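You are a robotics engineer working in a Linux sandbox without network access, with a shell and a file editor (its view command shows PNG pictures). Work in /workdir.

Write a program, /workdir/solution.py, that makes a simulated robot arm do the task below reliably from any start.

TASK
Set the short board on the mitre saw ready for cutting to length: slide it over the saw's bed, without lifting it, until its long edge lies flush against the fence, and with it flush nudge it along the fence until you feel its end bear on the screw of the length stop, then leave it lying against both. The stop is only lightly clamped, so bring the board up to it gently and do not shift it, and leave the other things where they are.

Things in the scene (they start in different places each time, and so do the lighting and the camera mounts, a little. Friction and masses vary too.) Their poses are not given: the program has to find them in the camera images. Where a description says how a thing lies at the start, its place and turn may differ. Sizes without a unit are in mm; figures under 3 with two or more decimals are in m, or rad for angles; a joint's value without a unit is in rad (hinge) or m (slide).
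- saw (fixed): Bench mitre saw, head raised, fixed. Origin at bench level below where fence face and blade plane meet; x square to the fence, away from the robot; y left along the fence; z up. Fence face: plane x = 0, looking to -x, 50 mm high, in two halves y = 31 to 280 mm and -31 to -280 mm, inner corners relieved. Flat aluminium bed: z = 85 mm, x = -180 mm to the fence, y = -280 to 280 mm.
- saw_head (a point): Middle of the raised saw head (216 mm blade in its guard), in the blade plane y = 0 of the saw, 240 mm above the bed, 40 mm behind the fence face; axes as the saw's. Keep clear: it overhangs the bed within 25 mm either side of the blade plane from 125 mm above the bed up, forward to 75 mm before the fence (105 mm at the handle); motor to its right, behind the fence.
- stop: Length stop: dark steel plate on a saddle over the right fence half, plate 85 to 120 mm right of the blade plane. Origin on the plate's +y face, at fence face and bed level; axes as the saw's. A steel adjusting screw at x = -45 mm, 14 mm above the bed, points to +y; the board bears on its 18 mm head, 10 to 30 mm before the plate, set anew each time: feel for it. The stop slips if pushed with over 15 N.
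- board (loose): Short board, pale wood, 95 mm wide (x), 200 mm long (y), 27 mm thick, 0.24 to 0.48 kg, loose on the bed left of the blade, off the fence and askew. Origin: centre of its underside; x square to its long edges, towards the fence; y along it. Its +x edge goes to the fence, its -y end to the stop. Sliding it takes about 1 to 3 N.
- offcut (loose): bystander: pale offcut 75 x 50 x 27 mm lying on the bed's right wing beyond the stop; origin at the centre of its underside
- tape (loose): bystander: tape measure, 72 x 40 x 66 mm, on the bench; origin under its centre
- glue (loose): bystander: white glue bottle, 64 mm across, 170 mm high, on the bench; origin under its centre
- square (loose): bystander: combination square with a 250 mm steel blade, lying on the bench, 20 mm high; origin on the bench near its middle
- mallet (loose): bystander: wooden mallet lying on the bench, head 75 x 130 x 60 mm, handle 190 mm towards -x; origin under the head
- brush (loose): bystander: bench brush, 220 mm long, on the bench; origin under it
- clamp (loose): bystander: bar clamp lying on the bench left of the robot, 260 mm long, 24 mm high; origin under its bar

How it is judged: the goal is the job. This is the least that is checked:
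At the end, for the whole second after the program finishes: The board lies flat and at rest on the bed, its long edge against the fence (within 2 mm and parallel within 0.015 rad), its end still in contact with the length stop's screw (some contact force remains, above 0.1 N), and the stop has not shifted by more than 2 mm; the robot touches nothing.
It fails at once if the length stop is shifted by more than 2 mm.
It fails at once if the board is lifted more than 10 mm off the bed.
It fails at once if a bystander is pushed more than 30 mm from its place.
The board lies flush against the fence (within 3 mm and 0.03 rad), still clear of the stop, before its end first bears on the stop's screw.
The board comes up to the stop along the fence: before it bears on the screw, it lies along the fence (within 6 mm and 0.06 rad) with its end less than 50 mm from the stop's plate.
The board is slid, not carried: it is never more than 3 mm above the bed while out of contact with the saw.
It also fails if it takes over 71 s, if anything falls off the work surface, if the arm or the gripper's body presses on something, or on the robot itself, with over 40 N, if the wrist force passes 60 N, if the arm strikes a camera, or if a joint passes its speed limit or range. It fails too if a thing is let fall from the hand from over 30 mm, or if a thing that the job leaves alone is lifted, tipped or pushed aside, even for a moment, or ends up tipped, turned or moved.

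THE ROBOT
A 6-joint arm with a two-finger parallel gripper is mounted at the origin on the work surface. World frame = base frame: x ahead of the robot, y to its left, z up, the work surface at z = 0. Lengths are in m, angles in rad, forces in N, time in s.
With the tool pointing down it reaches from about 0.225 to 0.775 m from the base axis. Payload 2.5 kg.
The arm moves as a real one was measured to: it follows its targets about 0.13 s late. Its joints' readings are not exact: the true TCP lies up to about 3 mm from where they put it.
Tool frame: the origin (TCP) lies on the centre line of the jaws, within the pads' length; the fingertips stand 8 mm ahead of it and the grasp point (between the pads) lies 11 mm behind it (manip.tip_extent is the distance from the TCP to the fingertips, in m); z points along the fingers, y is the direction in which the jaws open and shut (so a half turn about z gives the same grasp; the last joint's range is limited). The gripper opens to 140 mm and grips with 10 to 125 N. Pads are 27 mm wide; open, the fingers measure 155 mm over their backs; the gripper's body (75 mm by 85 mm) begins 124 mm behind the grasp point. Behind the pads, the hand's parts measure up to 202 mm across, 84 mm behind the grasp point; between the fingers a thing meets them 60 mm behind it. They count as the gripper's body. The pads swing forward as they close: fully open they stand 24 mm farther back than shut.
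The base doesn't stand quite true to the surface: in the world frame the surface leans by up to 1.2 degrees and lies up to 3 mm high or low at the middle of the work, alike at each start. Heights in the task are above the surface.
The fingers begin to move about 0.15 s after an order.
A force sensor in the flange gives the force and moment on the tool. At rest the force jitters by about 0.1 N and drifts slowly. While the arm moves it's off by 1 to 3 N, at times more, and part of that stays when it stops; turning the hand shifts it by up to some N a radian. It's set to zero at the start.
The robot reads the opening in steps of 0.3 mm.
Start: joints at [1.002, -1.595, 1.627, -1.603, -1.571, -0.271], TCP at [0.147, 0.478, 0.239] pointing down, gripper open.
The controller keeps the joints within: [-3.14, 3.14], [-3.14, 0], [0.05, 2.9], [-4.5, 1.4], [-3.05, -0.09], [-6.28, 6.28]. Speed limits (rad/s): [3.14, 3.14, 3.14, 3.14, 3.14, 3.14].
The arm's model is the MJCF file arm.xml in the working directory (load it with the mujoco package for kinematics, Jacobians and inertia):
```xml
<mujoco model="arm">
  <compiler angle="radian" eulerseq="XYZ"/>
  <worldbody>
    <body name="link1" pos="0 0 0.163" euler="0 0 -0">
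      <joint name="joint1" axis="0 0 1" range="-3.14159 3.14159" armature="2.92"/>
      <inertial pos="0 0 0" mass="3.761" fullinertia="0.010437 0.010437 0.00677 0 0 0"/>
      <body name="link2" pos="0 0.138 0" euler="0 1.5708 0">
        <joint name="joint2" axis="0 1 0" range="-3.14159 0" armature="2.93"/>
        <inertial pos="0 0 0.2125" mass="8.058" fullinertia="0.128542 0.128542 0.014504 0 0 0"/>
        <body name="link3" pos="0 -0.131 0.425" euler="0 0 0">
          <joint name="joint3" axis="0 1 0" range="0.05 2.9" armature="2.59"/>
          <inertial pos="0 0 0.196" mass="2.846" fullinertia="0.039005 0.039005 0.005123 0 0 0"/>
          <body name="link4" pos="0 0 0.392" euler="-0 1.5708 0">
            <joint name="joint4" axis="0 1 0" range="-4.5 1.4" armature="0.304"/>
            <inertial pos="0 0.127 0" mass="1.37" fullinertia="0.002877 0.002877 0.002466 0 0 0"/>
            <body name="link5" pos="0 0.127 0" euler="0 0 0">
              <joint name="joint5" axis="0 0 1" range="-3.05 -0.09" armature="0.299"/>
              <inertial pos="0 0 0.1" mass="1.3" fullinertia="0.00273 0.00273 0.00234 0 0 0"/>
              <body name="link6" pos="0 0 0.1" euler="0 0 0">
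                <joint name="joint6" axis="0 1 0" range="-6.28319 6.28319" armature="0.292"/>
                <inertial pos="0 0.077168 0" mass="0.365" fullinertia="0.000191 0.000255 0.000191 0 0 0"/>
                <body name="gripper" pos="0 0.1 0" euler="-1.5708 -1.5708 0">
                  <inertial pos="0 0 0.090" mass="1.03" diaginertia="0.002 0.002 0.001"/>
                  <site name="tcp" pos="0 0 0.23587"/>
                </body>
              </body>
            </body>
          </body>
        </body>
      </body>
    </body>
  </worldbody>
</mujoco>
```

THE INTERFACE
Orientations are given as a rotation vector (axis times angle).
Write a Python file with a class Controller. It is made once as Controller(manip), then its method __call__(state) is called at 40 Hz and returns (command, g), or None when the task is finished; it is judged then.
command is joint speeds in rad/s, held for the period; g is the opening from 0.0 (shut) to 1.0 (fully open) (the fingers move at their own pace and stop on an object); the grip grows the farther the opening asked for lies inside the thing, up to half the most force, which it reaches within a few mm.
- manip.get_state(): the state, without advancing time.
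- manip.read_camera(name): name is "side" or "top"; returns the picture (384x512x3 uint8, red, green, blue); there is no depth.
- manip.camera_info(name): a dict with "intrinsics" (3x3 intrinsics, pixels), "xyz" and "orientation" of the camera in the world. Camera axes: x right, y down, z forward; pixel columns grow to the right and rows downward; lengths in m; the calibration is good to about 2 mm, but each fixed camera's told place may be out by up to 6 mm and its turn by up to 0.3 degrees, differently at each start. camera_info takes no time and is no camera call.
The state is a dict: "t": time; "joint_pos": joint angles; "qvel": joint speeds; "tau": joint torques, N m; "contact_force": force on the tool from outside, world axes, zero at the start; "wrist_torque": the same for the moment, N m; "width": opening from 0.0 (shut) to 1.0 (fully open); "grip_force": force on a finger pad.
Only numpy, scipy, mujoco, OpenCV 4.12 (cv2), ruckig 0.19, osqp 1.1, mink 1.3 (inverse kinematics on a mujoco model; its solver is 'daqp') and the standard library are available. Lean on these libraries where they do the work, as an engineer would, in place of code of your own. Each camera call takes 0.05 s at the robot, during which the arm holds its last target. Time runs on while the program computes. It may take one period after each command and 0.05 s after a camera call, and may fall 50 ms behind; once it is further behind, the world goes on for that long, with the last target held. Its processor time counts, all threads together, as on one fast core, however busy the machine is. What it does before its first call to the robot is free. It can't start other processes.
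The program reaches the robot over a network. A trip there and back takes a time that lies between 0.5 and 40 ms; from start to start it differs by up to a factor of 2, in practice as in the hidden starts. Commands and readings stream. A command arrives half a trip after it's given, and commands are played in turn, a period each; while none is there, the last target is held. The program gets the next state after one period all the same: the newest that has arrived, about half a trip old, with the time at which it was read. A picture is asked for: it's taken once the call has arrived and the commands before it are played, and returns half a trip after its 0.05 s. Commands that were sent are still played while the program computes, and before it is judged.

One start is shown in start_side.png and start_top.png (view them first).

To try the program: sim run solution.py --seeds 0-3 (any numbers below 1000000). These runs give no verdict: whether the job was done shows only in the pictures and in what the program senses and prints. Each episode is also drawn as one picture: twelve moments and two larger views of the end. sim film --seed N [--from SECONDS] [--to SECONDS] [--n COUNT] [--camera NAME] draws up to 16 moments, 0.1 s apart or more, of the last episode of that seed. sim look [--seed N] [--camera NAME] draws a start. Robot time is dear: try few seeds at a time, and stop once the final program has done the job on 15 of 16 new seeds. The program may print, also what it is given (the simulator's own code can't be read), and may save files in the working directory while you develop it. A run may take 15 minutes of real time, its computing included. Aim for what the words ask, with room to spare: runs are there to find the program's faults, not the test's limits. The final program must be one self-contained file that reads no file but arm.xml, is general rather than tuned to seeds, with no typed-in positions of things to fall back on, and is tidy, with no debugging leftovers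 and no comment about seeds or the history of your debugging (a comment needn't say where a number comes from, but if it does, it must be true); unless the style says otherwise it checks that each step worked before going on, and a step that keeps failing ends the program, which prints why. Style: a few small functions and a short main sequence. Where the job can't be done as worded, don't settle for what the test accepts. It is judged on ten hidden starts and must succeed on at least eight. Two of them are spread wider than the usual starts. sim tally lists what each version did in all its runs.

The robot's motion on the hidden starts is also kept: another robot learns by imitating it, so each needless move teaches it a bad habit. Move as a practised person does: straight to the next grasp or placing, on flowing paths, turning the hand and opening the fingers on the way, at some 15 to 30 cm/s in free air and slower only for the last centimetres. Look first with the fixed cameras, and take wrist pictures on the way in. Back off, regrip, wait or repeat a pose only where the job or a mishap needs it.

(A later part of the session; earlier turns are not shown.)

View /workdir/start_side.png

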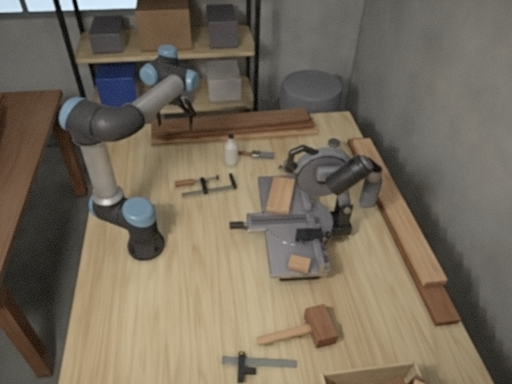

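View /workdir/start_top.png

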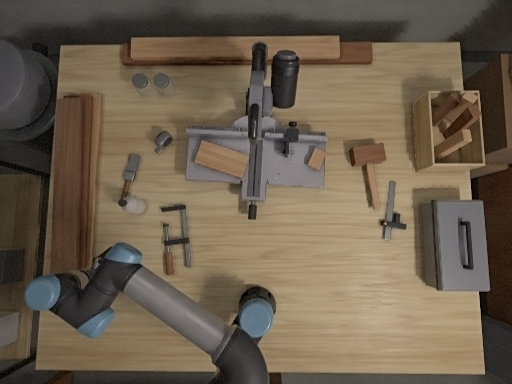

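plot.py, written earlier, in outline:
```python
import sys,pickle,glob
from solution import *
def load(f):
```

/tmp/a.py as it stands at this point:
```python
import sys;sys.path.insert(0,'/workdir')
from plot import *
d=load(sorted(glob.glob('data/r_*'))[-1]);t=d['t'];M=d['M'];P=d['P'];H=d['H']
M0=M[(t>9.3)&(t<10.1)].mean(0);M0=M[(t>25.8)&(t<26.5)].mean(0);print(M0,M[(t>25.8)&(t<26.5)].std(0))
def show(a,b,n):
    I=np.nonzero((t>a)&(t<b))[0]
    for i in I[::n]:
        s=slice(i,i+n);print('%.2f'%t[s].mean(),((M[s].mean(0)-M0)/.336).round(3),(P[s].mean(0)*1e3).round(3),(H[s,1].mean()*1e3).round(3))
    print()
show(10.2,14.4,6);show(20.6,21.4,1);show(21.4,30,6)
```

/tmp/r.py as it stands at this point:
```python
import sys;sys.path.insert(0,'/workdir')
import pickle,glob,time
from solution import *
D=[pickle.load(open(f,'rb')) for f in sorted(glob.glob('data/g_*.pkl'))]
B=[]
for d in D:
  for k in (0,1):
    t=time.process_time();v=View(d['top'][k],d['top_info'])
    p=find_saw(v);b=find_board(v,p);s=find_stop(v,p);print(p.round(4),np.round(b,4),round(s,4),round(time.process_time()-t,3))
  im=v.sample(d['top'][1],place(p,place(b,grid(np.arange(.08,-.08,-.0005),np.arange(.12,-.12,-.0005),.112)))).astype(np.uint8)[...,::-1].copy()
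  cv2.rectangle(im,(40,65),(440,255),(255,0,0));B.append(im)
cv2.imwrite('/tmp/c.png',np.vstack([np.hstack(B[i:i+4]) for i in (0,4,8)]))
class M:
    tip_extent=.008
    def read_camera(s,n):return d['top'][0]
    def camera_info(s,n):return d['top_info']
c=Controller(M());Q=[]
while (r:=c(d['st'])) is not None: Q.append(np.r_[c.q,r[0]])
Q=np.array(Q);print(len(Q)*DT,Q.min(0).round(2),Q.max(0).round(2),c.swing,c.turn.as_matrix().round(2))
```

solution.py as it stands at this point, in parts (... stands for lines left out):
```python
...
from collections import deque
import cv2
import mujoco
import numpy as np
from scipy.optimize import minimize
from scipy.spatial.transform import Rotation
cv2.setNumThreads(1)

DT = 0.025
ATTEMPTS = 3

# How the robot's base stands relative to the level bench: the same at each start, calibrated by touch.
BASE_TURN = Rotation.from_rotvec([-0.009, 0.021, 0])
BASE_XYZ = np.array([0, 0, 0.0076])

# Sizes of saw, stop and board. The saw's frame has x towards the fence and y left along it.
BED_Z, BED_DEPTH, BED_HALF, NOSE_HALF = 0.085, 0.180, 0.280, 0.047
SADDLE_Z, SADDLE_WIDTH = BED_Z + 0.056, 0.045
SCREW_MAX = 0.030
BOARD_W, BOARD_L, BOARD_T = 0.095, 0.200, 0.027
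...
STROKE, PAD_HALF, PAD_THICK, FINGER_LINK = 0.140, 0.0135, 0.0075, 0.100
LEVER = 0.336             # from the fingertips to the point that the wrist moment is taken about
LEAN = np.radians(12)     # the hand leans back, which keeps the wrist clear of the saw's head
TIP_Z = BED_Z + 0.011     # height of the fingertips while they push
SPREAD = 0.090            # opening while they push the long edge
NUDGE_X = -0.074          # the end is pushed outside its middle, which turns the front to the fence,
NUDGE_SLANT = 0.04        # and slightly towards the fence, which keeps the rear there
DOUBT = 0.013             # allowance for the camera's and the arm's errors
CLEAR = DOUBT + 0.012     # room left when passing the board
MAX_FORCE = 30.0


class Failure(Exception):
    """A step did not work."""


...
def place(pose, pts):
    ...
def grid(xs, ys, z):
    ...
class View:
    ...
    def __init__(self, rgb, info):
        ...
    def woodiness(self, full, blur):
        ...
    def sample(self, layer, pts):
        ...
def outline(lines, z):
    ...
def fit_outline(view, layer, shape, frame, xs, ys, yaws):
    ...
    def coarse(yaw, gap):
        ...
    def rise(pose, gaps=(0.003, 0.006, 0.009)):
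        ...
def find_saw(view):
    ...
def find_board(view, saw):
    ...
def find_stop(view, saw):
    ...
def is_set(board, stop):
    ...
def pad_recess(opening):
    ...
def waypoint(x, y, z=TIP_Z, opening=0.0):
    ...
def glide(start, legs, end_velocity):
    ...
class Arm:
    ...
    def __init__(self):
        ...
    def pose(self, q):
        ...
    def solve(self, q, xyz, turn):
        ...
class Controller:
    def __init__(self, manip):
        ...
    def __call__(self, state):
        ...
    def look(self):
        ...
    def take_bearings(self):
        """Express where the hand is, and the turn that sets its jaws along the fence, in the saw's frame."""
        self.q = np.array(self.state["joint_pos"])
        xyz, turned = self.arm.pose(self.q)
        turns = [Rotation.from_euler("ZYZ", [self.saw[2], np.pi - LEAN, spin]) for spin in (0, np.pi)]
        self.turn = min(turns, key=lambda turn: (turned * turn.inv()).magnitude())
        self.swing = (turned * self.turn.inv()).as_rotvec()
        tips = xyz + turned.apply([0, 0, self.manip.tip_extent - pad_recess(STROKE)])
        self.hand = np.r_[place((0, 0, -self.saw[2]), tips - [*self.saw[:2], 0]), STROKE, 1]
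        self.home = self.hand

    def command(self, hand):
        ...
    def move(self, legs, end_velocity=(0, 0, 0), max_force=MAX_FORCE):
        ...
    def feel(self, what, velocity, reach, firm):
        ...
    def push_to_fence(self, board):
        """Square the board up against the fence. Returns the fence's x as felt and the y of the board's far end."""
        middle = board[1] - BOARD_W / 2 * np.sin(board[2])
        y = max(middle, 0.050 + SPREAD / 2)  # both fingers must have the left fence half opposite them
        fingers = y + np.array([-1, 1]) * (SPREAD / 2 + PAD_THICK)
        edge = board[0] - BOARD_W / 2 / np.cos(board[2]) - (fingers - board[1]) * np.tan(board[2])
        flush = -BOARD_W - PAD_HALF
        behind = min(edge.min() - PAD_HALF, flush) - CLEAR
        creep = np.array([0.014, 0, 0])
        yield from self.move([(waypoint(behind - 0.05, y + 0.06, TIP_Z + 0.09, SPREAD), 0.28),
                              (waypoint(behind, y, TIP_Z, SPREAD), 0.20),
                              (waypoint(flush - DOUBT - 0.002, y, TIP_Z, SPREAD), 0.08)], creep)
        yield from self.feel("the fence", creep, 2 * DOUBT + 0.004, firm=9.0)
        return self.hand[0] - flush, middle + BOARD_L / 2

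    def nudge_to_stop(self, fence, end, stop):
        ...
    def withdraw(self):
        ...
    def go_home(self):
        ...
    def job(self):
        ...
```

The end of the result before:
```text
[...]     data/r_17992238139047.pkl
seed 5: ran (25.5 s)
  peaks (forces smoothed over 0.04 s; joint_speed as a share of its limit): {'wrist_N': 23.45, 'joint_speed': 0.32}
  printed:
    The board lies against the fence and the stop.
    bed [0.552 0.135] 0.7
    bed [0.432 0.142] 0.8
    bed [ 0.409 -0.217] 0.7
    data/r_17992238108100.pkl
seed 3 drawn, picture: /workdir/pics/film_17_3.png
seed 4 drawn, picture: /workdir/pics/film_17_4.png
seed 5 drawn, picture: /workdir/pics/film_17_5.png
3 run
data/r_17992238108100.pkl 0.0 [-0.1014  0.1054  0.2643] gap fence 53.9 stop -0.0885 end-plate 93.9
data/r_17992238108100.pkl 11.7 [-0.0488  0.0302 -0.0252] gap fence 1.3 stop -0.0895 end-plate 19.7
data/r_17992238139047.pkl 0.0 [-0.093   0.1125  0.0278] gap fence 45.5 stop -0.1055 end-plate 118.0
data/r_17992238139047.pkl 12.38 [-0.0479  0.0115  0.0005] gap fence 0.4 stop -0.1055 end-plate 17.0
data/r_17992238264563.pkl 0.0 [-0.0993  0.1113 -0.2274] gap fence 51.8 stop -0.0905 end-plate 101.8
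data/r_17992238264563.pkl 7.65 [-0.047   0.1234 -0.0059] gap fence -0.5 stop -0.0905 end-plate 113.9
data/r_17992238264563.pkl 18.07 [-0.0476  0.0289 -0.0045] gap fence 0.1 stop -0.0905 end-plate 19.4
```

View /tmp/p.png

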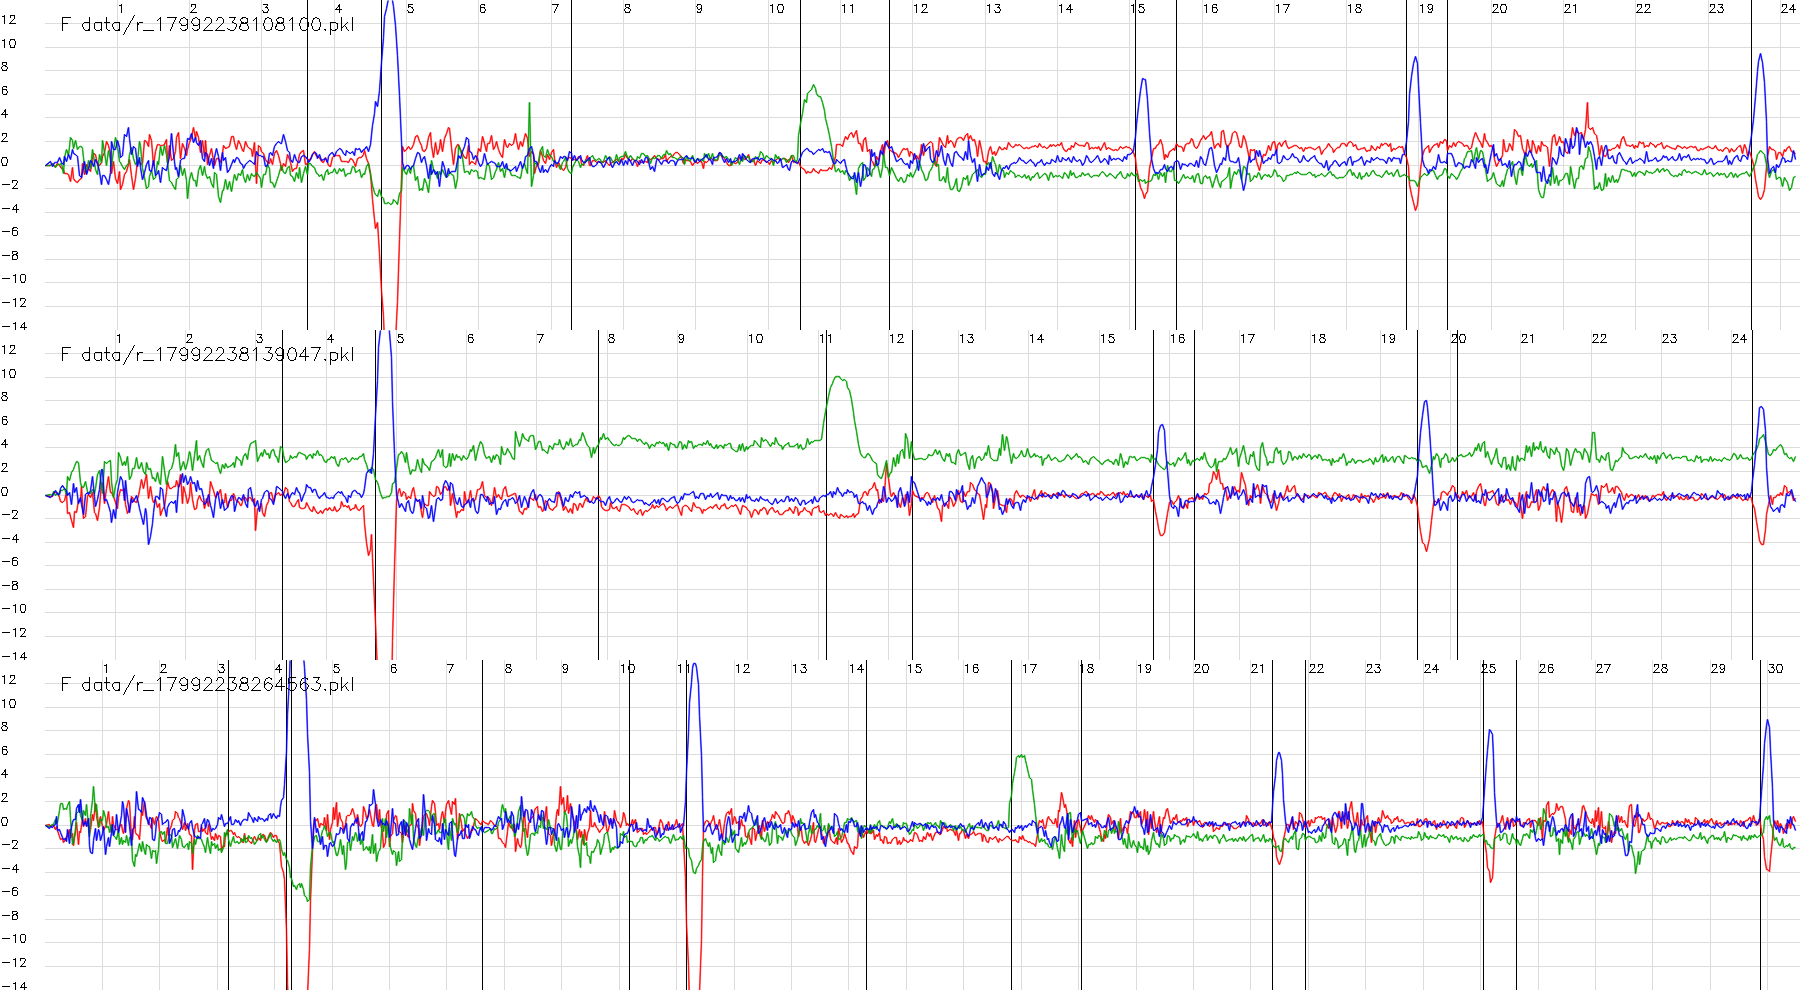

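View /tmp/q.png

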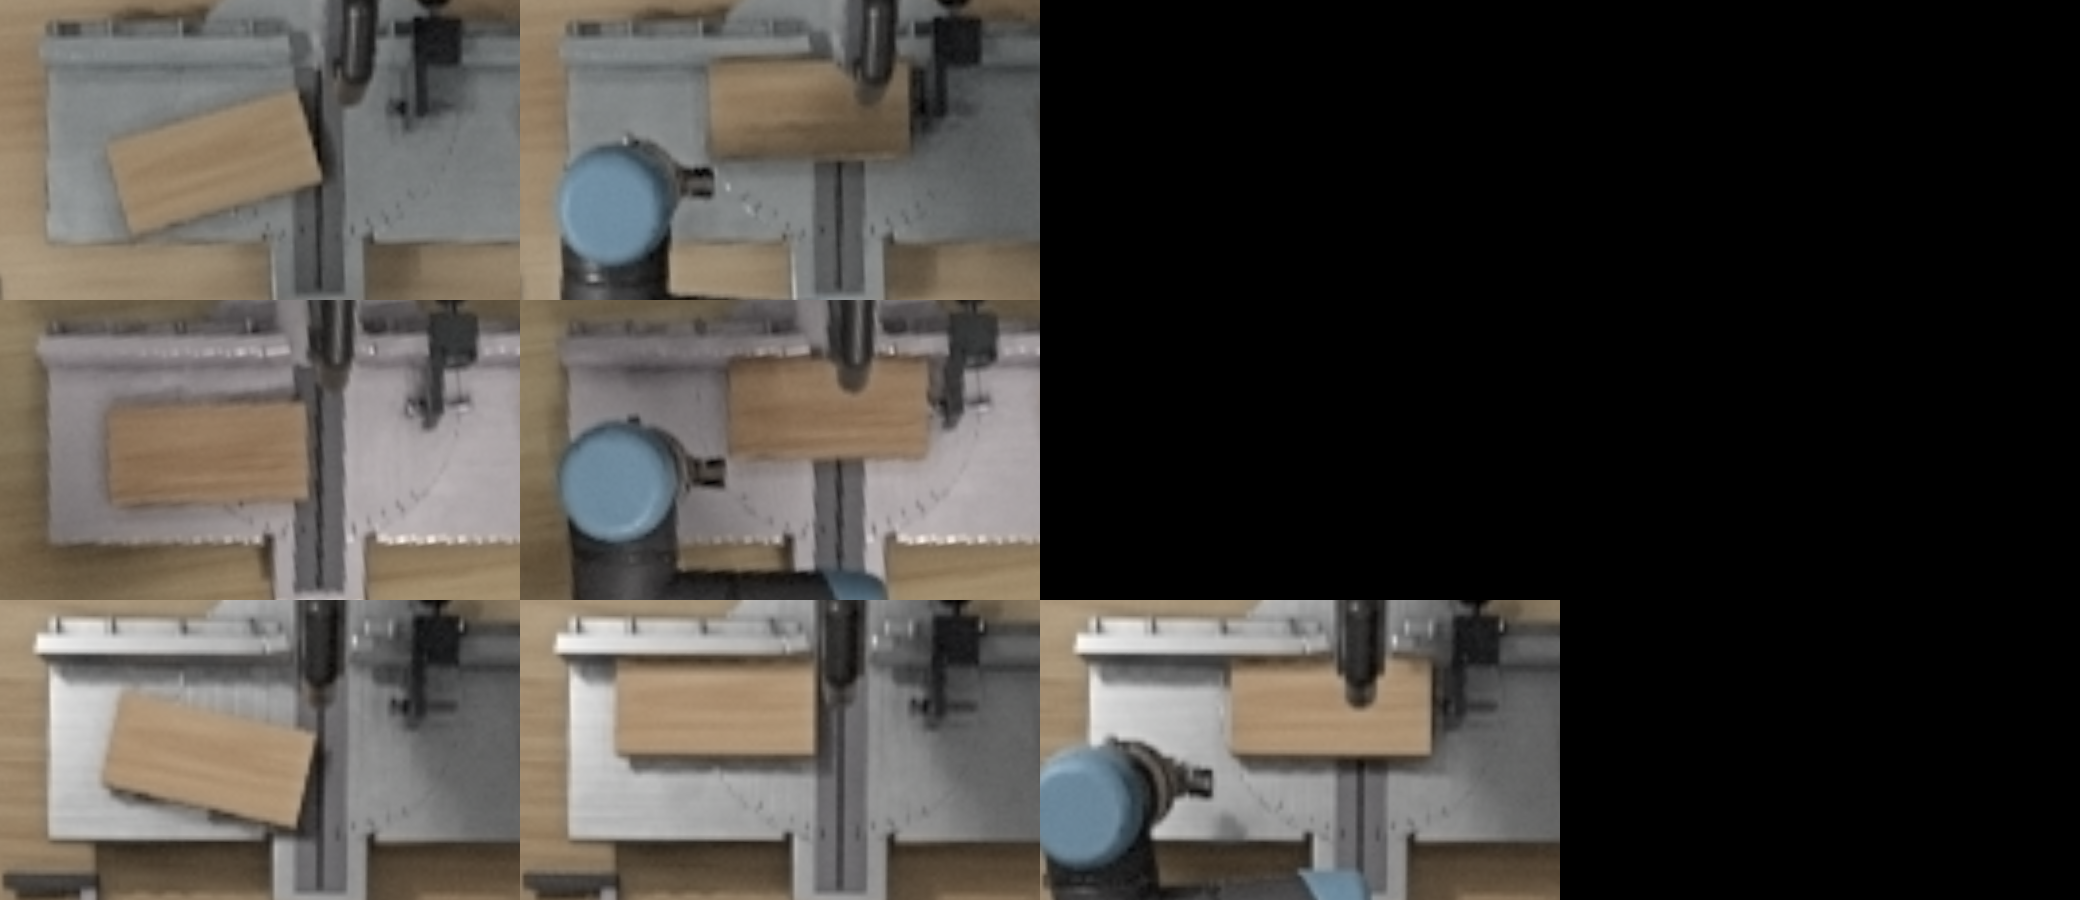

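```bash
cd /workdir; cat > /tmp/a.py <<'E'
import sys;sys.path.insert(0,'/workdir')
from plot import *
for f in sorted(glob.glob('data/r_*'))[-3:]:
    d=load(f);t=d['t'];M=d['M'];P=d['P'];H=d['H'];ph=d['ph'];F=d['F']
    P=np.array([place((0,0,-d['saw'][2]),(lambda x,r:x+r.apply([0,0,.008-pad_recess(.09)]))(*Arm().pose(l[0]['joint_pos']))-[*d['saw'][:2],0]) for l in d['log'][:260]])
    i=np.nonzero(ph==2)[0];print(d['notes'])
    M0=M[i[0]:i[0]+10].mean(0);F0=F[i[0]:i[0]+10].mean(0)
    for k in range(i[-1]-10,i[-1]+9):print('%.3f'%t[k],ph[k],((M[k]-M0)/.336).round(1),(F[k]-F0).round(1),(P[k]*1e3).round(2),(H[k,0]*1e3).round(2))
E
python /tmp/a.py
```

```text
{'the fence': array([-0.10773921,  0.095     ,  0.096     ,  0.09      ,  0.        ]), "the stop's screw": array([-0.07217484,  0.13539069,  0.096     ,  0.        ,  0.        ])}
4.400 2 [-0.2  0.2 -0.2] [ 0.3 -0.2  0.7] [-112.04   95.03   96.01] -109.93
4.425 2 [-0.3  0.2 -0.2] [ 0.6 -0.3  0.7] [-111.7    95.02   96.  ] -109.58
4.450 2 [-0.3  0.2 -0.2] [-0.1  0.4  0.9] [-111.35   95.01   95.99] -109.23
4.475 2 [-0.3  0.2 -0.2] [-0.5  0.6  0.5] [-111.     95.01   95.99] -108.88
4.500 2 [-0.5  1.1 -0.2] [-1.3 -0.3  1.1] [-110.65   95.     96.  ] -108.53
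4.525 2 [-0.8  2.5  0.1] [-3.6 -1.2  2.7] [-110.37   94.97   95.97] -108.18
4.550 2 [-1.1  4.   0.3] [-5.3 -1.8  3.7] [-110.1    94.94   95.93] -108.09
4.575 2 [-1.3  4.7  0.4] [-6.  -2.   4.8] [-109.83   94.9    95.9 ] -108.0
4.600 2 [-1.4  4.2  0.3] [-5.5 -2.1  4.3] [-109.52   94.87   95.91] -107.91
4.625 2 [-1.   6.8  0.8] [-8.1 -1.6  5.7] [-109.24   94.87   95.91] -107.83
4.650 2 [-0.8  8.9  1.2] [-11.2  -2.1   8. ] [-109.11   94.88   95.86] -107.74
4.675 3 [-0.7 10.6  1.5] [-13.5  -2.3  10.2] [-109.02   94.89   95.82] -107.75
4.700 3 [-0.6 12.   1.8] [-15.8  -2.8  11.9] [-108.93   94.9    95.81] -107.79
4.725 3 [-0.5 13.2  1.9] [-17.   -2.8  12.6] [-108.88   94.9    95.79] -107.9
4.750 3 [-0.5 14.   2.1] [-18.3  -2.7  13.5] [-108.84   94.9    95.78] -108.12
4.775 3 [-0.5 14.4  2.2] [-19.   -2.8  14. ] [-108.81   94.91   95.79] -108.51
4.800 3 [-0.5 14.3  2.1] [-18.5  -2.7  13.4] [-108.82   94.91   95.78] -109.11
4.825 3 [-0.6 13.5  2. ] [-17.7  -2.4  12.8] [-108.84   94.9    95.79] -109.95
4.850 3 [-0.8 11.9  1.7] [-15.6  -2.5  11.2] [-108.91   94.86   95.81] -111.03
{'the fence': array([-0.10290395,  0.11116342,  0.096     ,  0.09      ,  0.        ]), "the stop's screw": array([-0.06731856,  0.11786518,  0.096     ,  0.        ,  0.        ])}
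4.450 2 [ 0.   0.1 -0. ] [-0.8 -0.2  0. ] [-107.99  111.17   95.99] -105.88
4.475 2 [-0.   0.1 -0. ] [-0.9  0.1  0. ] [-107.64  111.17   96.  ] -105.53
4.500 2 [-0.   0.1  0. ] [-0.6  0.1 -0.3] [-107.29  111.16   95.99] -105.18
4.525 2 [-0.   0.1 -0. ] [-0.4  0.3  0. ] [-106.94  111.16   95.99] -104.83
4.550 2 [-0.4  1.3  0.1] [-2.  -0.2  0.4] [-106.6   111.16   95.99] -104.48
4.575 2 [-0.5  2.4  0.3] [-3.6 -0.6  1.7] [-106.32  111.14   95.96] -104.13
4.600 2 [-0.8  3.1  0.3] [-4.7 -1.2  2. ] [-106.04  111.11   95.93] -103.78
4.625 2 [-0.8  2.7  0.3] [-4.2 -1.3  2.1] [-105.72  111.09   95.92] -103.43
4.650 2 [-0.6  2.1  0.2] [-3.  -0.9  1.7] [-105.36  111.09   95.94] -103.08
4.675 2 [-0.5  5.2  0.8] [-6.8 -1.   3.4] [-105.02  111.1    95.94] -102.99
4.700 2 [-0.4  8.1  1.3] [-10.4  -1.9   6.7] [-104.84  111.12   95.86] -102.9
4.725 3 [-0.4 11.1  1.8] [-14.6  -2.1   9.6] [-104.67  111.14   95.81] -102.91
4.750 3 [-0.4 13.7  2.2] [-17.9  -2.4  12.4] [-104.54  111.15   95.77] -102.95
4.775 3 [-0.4 15.6  2.5] [-20.4  -3.1  14.1] [-104.43  111.18   95.76] -103.06
4.800 3 [-0.5 17.   2.7] [-22.5  -3.5  15.5] [-104.37  111.19   95.74] -103.29
4.825 3 [-0.5 17.7  2.8] [-23.2  -3.4  16.3] [-104.33  111.2    95.74] -103.68
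4.850 3 [-0.6 17.8  2.8] [-23.4  -3.4  16.3] [-104.32  111.2    95.73] -104.27
4.875 3 [-0.7 17.2  2.7] [-22.3  -3.4  15.7] [-104.34  111.2    95.75] -105.11
4.900 3 [-0.7 15.6  2.4] [-20.2  -3.4  13.7] [-104.4   111.18   95.77] -106.19
{'the fence': array([-0.10755923,  0.12370131,  0.096     ,  0.09      ,  0.        ]), "the stop's screw": array([-0.07220403,  0.13861996,  0.096     ,  0.        ,  0.        ])}
3.950 2 [0.  0.1 0. ] [0.2 0.3 0.2] [-112.57  121.65   96.  ] -110.38
3.975 2 [0.  0.1 0. ] [-0.2 -0.   0.7] [-112.22  121.64   96.  ] -110.03
4.000 2 [0.  0.1 0. ] [0.1 0.2 0.6] [-111.87  121.64   96.  ] -109.68
4.025 2 [0.  0.1 0. ] [ 0.1 -0.1  0.3] [-111.52  121.64   95.99] -109.33
4.050 2 [ 0.   0.1 -0. ] [-0.4  0.1  0.6] [-111.17  121.65   96.  ] -108.98
4.075 2 [ 0.   0.1 -0. ] [-0.6  0.2  0.4] [-110.82  121.64   96.  ] -108.63
4.100 2 [-0.3  1.   0.1] [-1.6 -0.1  1.3] [-110.48  121.64   95.99] -108.28
4.125 2 [-0.5  2.   0.3] [-2.6 -0.7  1.8] [-110.19  121.62   95.96] -107.93
4.150 2 [-0.7  2.6  0.3] [-3.1 -1.2  2.1] [-109.9   121.6    95.93] -107.58
4.175 2 [-0.6  3.3  0.5] [-3.7 -0.9  3.1] [-109.58  121.58   95.93] -107.23
4.200 2 [-0.6  6.9  1.1] [-8.1 -1.5  5.9] [-109.34  121.59   95.89] -107.14
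4.225 3 [-0.6  9.9  1.5] [-12.5  -1.6   9.1] [-109.16  121.62   95.82] -107.15
4.250 3 [-0.6 13.   2. ] [-16.9  -2.2  12.1] [-109.    121.64   95.78] -107.19
4.275 3 [-0.6 15.5  2.4] [-19.7  -3.   14.9] [-108.87  121.66   95.74] -107.3
4.300 3 [-0.8 17.2  2.6] [-22.3  -3.2  16.8] [-108.78  121.69   95.72] -107.53
4.325 4 [-0.8 18.3  2.8] [-24.   -3.8  17.5] [-108.73  121.7    95.71] -107.53
4.350 4 [-0.9 18.6  2.8] [-24.7  -3.7  17.5] [-108.71  121.7    95.71] -107.54
4.375 4 [-1.  18.4  2.8] [-23.9  -4.   17.6] [-108.71  121.71   95.73] -107.58
4.400 4 [-1.1 18.   2.7] [-23.4  -3.7  17.2] [-108.72  121.71   95.73] -107.66
```

```bash
cd /workdir; sed -i 's/creep = np.array(\[0.014, 0, 0\])/creep = np.array([0.009, 0, 0])/; s/firm=9.0/firm=7.0/; s/MAX_FORCE = 30.0/MAX_FORCE = 35.0/; s/behind - 0.05, y + 0.06/behind - 0.025, y + 0.06/; s/flush - DOUBT - 0.002/flush - DOUBT/; s/2 \* DOUBT + 0.004/2 * DOUBT + 0.005/; s/\[0, 0, 0.0076\]/[0, 0, 0.0069]/' solution.py
cat > /tmp/k.py <<'E'
import sys;sys.path.insert(0,'/workdir')
import solution as S, itertools, pickle,glob,time
from solution import *
st=pickle.load(open(glob.glob('data/g_*')[0],'rb'))['st']
class M: tip_extent=.008
class C(Controller):
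    def look(s): return None
    def feel(s,w,v,r,firm):
        yield s.command(s.hand+np.r_[v,0,0]*0)
S.is_set=lambda *a:True
S.print=lambda *a:None
for x,y,a,b in itertools.product((.5,.75),(-.2,.2),(-.3,.3),((-.12,.09,.45),(-.12,.16,-.45))):
    S.find_saw=lambda v:np.array([x,y,a]);S.find_board=lambda v,s:np.array(b);S.find_stop=lambda v,s:-.12
    c=C(M());Q=[];t=time.process_time()
    while (r:=c(st)) is not None: Q.append(np.r_[c.q,r[0]])
    Q=np.array(Q);print(x,y,a,b[2],len(Q),Q[:,:6].min(0).round(2),Q[:,:6].max(0).round(2),abs(Q[:,6:]).max().round(2),'%.1fms'%((time.process_time()-t)/len(Q)*1e3))
E
python /tmp/k.py; time (for s in $(seq 100 139); do sim look --seed $s --camera top >/dev/null; done); ls pics | head -50
```

```text
0.5 -0.2 -0.3 0.45 321 [-0.72 -2.41  1.63 -2.25 -1.69 -3.55] [ 1.   -1.59  2.51 -1.6  -1.47 -0.27] 2.32 0.9ms
0.5 -0.2 -0.3 -0.45 379 [-0.45 -2.19  1.63 -2.25 -1.7  -3.28] [ 1.   -1.59  2.45 -1.6  -1.52 -0.27] 2.08 0.9ms
0.5 -0.2 0.3 0.45 340 [-1.65 -2.77  1.63 -2.02 -1.58 -2.1 ] [ 1.   -1.59  2.45 -0.96 -1.34 -0.26] 2.5 0.9ms
0.5 -0.2 0.3 -0.45 394 [-1.87 -2.9   1.63 -2.02 -1.58 -2.28] [ 1.   -1.59  2.5  -0.89 -1.34 -0.23] 2.5 0.9ms
0.5 0.2 -0.3 0.45 276 [ 0.51 -1.64  1.63 -2.21 -1.77 -2.34] [ 1.   -1.3   2.1  -1.6  -1.57 -0.27] 2.5 0.9ms
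0.5 0.2 -0.3 -0.45 346 [ 0.51 -1.59  1.36 -2.17 -1.77 -2.34] [ 1.   -1.07  1.88 -1.6  -1.57 -0.27] 2.48 0.9ms
0.5 0.2 0.3 0.45 285 [ 0.31 -2.22  1.63 -2.26 -1.64 -0.27] [ 1.   -1.59  2.47 -1.6  -1.57  0.31] 0.86 0.9ms
0.5 0.2 0.3 -0.45 339 [ 0.4  -1.98  1.63 -2.27 -1.69 -0.27] [ 1.   -1.48  2.36 -1.6  -1.57  0.54] 1.55 0.9ms
0.75 -0.2 -0.3 0.45 339 [-0.33 -1.81  1.52 -2.28 -1.68 -3.17] [ 1.   -1.16  2.02 -1.6  -1.55 -0.27] 1.35 1.0ms
0.75 -0.2 -0.3 -0.45 400 [-0.27 -1.7   1.37 -2.27 -1.69 -3.11] [ 1.   -1.07  1.91 -1.6  -1.56 -0.27] 1.31 1.0ms
0.75 -0.2 0.3 0.45 350 [-0.74 -2.12  1.63 -2.2  -1.57 -1.03] [ 1.   -1.35  2.11 -1.6  -1.37 -0.27] 0.97 0.9ms
0.75 -0.2 0.3 -0.45 404 [-0.6  -2.09  1.63 -2.23 -1.57 -0.89] [ 1.   -1.35  2.14 -1.6  -1.39 -0.27] 0.92 0.9ms
0.75 0.2 -0.3 0.45 310 [ 0.33 -1.59  0.99 -2.15 -1.73 -2.52] [ 1.   -0.84  1.64 -1.6  -1.57 -0.27] 1.45 0.9ms
0.75 0.2 -0.3 -0.45 380 [ 0.34 -1.59  0.37 -2.05 -1.74 -2.51] [ 1.   -0.51  1.63 -1.59 -1.57 -0.27] 1.32 0.9ms
0.75 0.2 0.3 0.45 306 [ 0.15 -1.74  1.58 -2.28 -1.59 -0.27] [ 1.   -1.21  2.05 -1.6  -1.53  0.07] 0.59 0.9ms
0.75 0.2 0.3 -0.45 364 [ 0.24 -1.66  1.47 -2.28 -1.63 -0.27] [ 1.   -1.13  1.97 -1.6  -1.55  0.25] 0.53 0.9ms
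film_13_0.png
film_14_2.png
film_17_3.png
film_17_4.png
film_17_5.png
look_1.png
look_10.png
look_11.png
look_12.png
look_13.png
look_14.png
look_15.png
look_16.png
look_17.png
look_18.png
look_19.png
look_2.png
look_20.png
look_21.png
look_22.png
look_23.png
look_24.png
look_25.png
look_26.png
look_27.png
look_28.png
look_29.png
look_3.png
look_30.png
look_31.png
look_32.png
look_33.png
look_34.png
look_35.png
look_36.png
look_37.png
look_38.png
look_39.png
look_4.png
look_40.png
look_41.png
look_5.png
look_6.png
look_7.png
look_8.png
look_9.png

real	3m42.062s
user	0m2.861s
sys	0m1.012s
```

```bash
cd /workdir; python - <<'E'
s=open('solution.py').read()
s=s.replace('''        self.turn = min(turns, key=lambda turn: (turned * turn.inv()).magnitude())
''','''        carried = Rotation.from_euler("z", np.arctan2(self.saw[1], self.saw[0]) - np.arctan2(xyz[1], xyz[0])) * turned
        self.turn = min(turns, key=lambda turn: (carried * turn.inv()).magnitude())  # spares the last joint
''')
open('solution.py','w').write(s)
E
sed -i 's/(.5,.75),(-.2,.2),(-.3,.3)/(.53,.72),(-.16,.16),(-.3,.25)/' /tmp/k.py; python /tmp/k.py
cat > /tmp/v.py <<'E'
import sys;sys.path.insert(0,'/workdir')
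import solution as S,pickle,glob
from solution import *
I=[pickle.load(open(f,'rb'))['top_info'] for f in glob.glob('data/g_*')]
info={k:np.mean([i[k] for i in I],0) for k in I[0]}
f0=S.fit_outline;R=[]
def fo(*a):
    r=f0(*a);R.append(r[1]);return r
S.fit_outline=fo;T=[];A=[]
for n in range(2,42):
    rgb=cv2.imread(f'pics/look_{n}.png')[...,::-1].copy();v=View(rgb,info)
    p=find_saw(v);b=find_board(v,p);s=find_stop(v,p)
    c=np.correlate; dk=[]
    np.correlate=lambda *a:(dk.append(c(*a)),dk[-1])[1];find_stop(v,p);np.correlate=c
    A.append([*p,*b,s,R[-2],R[-1],dk[0].max()/16])
    im=v.sample(rgb,place(p,grid(np.arange(.06,-.24,-.0015),np.arange(.3,-.3,-.0015),.112)))[...,::-1].copy()
    px=lambda q:np.c_[(.3-q[:,1])/.0015,(.06-q[:,0])/.0015].round().astype(np.int32)
    cv2.polylines(im,[px(place(b,[(.0475,.1,0),(.0475,-.1,0),(-.0475,-.1,0),(-.0475,.1,0)]))],True,(255,0,0))
    cv2.polylines(im,[px(np.array([(0,.28),(0,-.28)])),px(np.array([(.04,s),(-.06,s)]))],False,(0,0,255));T.append(im[:200,:400])
A=np.array(A);print(rgb.shape,A.min(0).round(3),A.max(0).round(3),sep='\n')
cv2.imwrite('/tmp/c.png',np.vstack([np.hstack(T[i:i+5]) for i in range(0,40,5)]))
E
python /tmp/v.py
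```

View /tmp/c.png

```text
0.53 -0.16 -0.3 0.45 317 [-0.47 -2.26  1.63 -2.26 -1.61 -0.27] [ 1.   -1.59  2.47 -1.6  -1.52  0.19] 0.97 1.2ms
0.53 -0.16 -0.3 -0.45 376 [-0.32 -2.04  1.63 -2.27 -1.65 -0.27] [ 1.   -1.52  2.39 -1.6  -1.55  0.44] 0.72 1.1ms
0.53 -0.16 0.25 0.45 333 [-1.33 -2.66  1.63 -2.1  -1.58 -1.61] [ 1.   -1.59  2.45 -1.18 -1.34 -0.25] 2.32 1.0ms
0.53 -0.16 0.25 -0.45 387 [-1.15 -2.72  1.63 -2.12 -1.58 -1.4 ] [ 1.   -1.59  2.5  -1.17 -1.34 -0.21] 2.5 1.0ms
0.53 0.16 -0.3 0.45 282 [ 0.4  -1.68  1.63 -2.23 -1.75 -0.27] [ 1.   -1.31  2.14 -1.6  -1.57  0.99] 1.78 0.9ms
0.53 0.16 -0.3 -0.45 350 [ 0.41 -1.6   1.4  -2.19 -1.76 -0.27] [ 1.   -1.1   1.93 -1.6  -1.57  1.06] 1.78 0.9ms
0.53 0.16 0.25 0.45 289 [ 0.18 -2.22  1.63 -2.26 -1.63 -0.27] [ 1.   -1.59  2.46 -1.6  -1.55  0.25] 0.78 0.9ms
0.53 0.16 0.25 -0.45 344 [ 0.29 -1.99  1.63 -2.28 -1.68 -0.27] [ 1.   -1.48  2.36 -1.6  -1.57  0.49] 1.15 1.0ms
0.72 -0.16 -0.3 0.45 332 [-0.27 -1.87  1.6  -2.28 -1.61 -0.27] [ 1.   -1.22  2.09 -1.6  -1.56  0.23] 0.66 1.0ms
0.72 -0.16 -0.3 -0.45 393 [-0.22 -1.76  1.44 -2.27 -1.65 -0.27] [ 1.   -1.11  1.97 -1.6  -1.57  0.4 ] 0.59 1.0ms
0.72 -0.16 0.25 0.45 341 [-0.69 -2.14  1.63 -2.22 -1.58 -0.92] [ 1.   -1.42  2.16 -1.6  -1.38 -0.27] 0.98 1.1ms
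0.72 -0.16 0.25 -0.45 396 [-0.51 -2.09  1.63 -2.25 -1.58 -0.75] [ 1.   -1.42  2.23 -1.6  -1.41 -0.27] 0.91 1.0ms
0.72 0.16 -0.3 0.45 307 [ 0.28 -1.6   1.2  -2.19 -1.72 -0.27] [ 1.   -0.97  1.79 -1.6  -1.57  0.78] 0.89 0.9ms
0.72 0.16 -0.3 -0.45 376 [ 0.3  -1.59  0.77 -2.11 -1.73 -0.27] [ 1.   -0.73  1.63 -1.6  -1.57  0.86] 0.9 0.9ms
0.72 0.16 0.25 0.45 305 [ 0.1  -1.81  1.63 -2.29 -1.59 -0.27] [ 1.   -1.28  2.14 -1.6  -1.53  0.09] 0.61 0.9ms
0.72 0.16 0.25 -0.45 363 [ 0.2  -1.7   1.57 -2.29 -1.63 -0.27] [ 1.   -1.2   2.06 -1.6  -1.56  0.28] 0.54 1.0ms
(384, 512, 3)
[ 0.541 -0.171 -0.141 -0.112  0.106 -0.275 -0.122  0.539  0.318  0.275]
[ 0.7    0.111  0.162 -0.086  0.15   0.272 -0.087  0.832  0.563  1.008]
```

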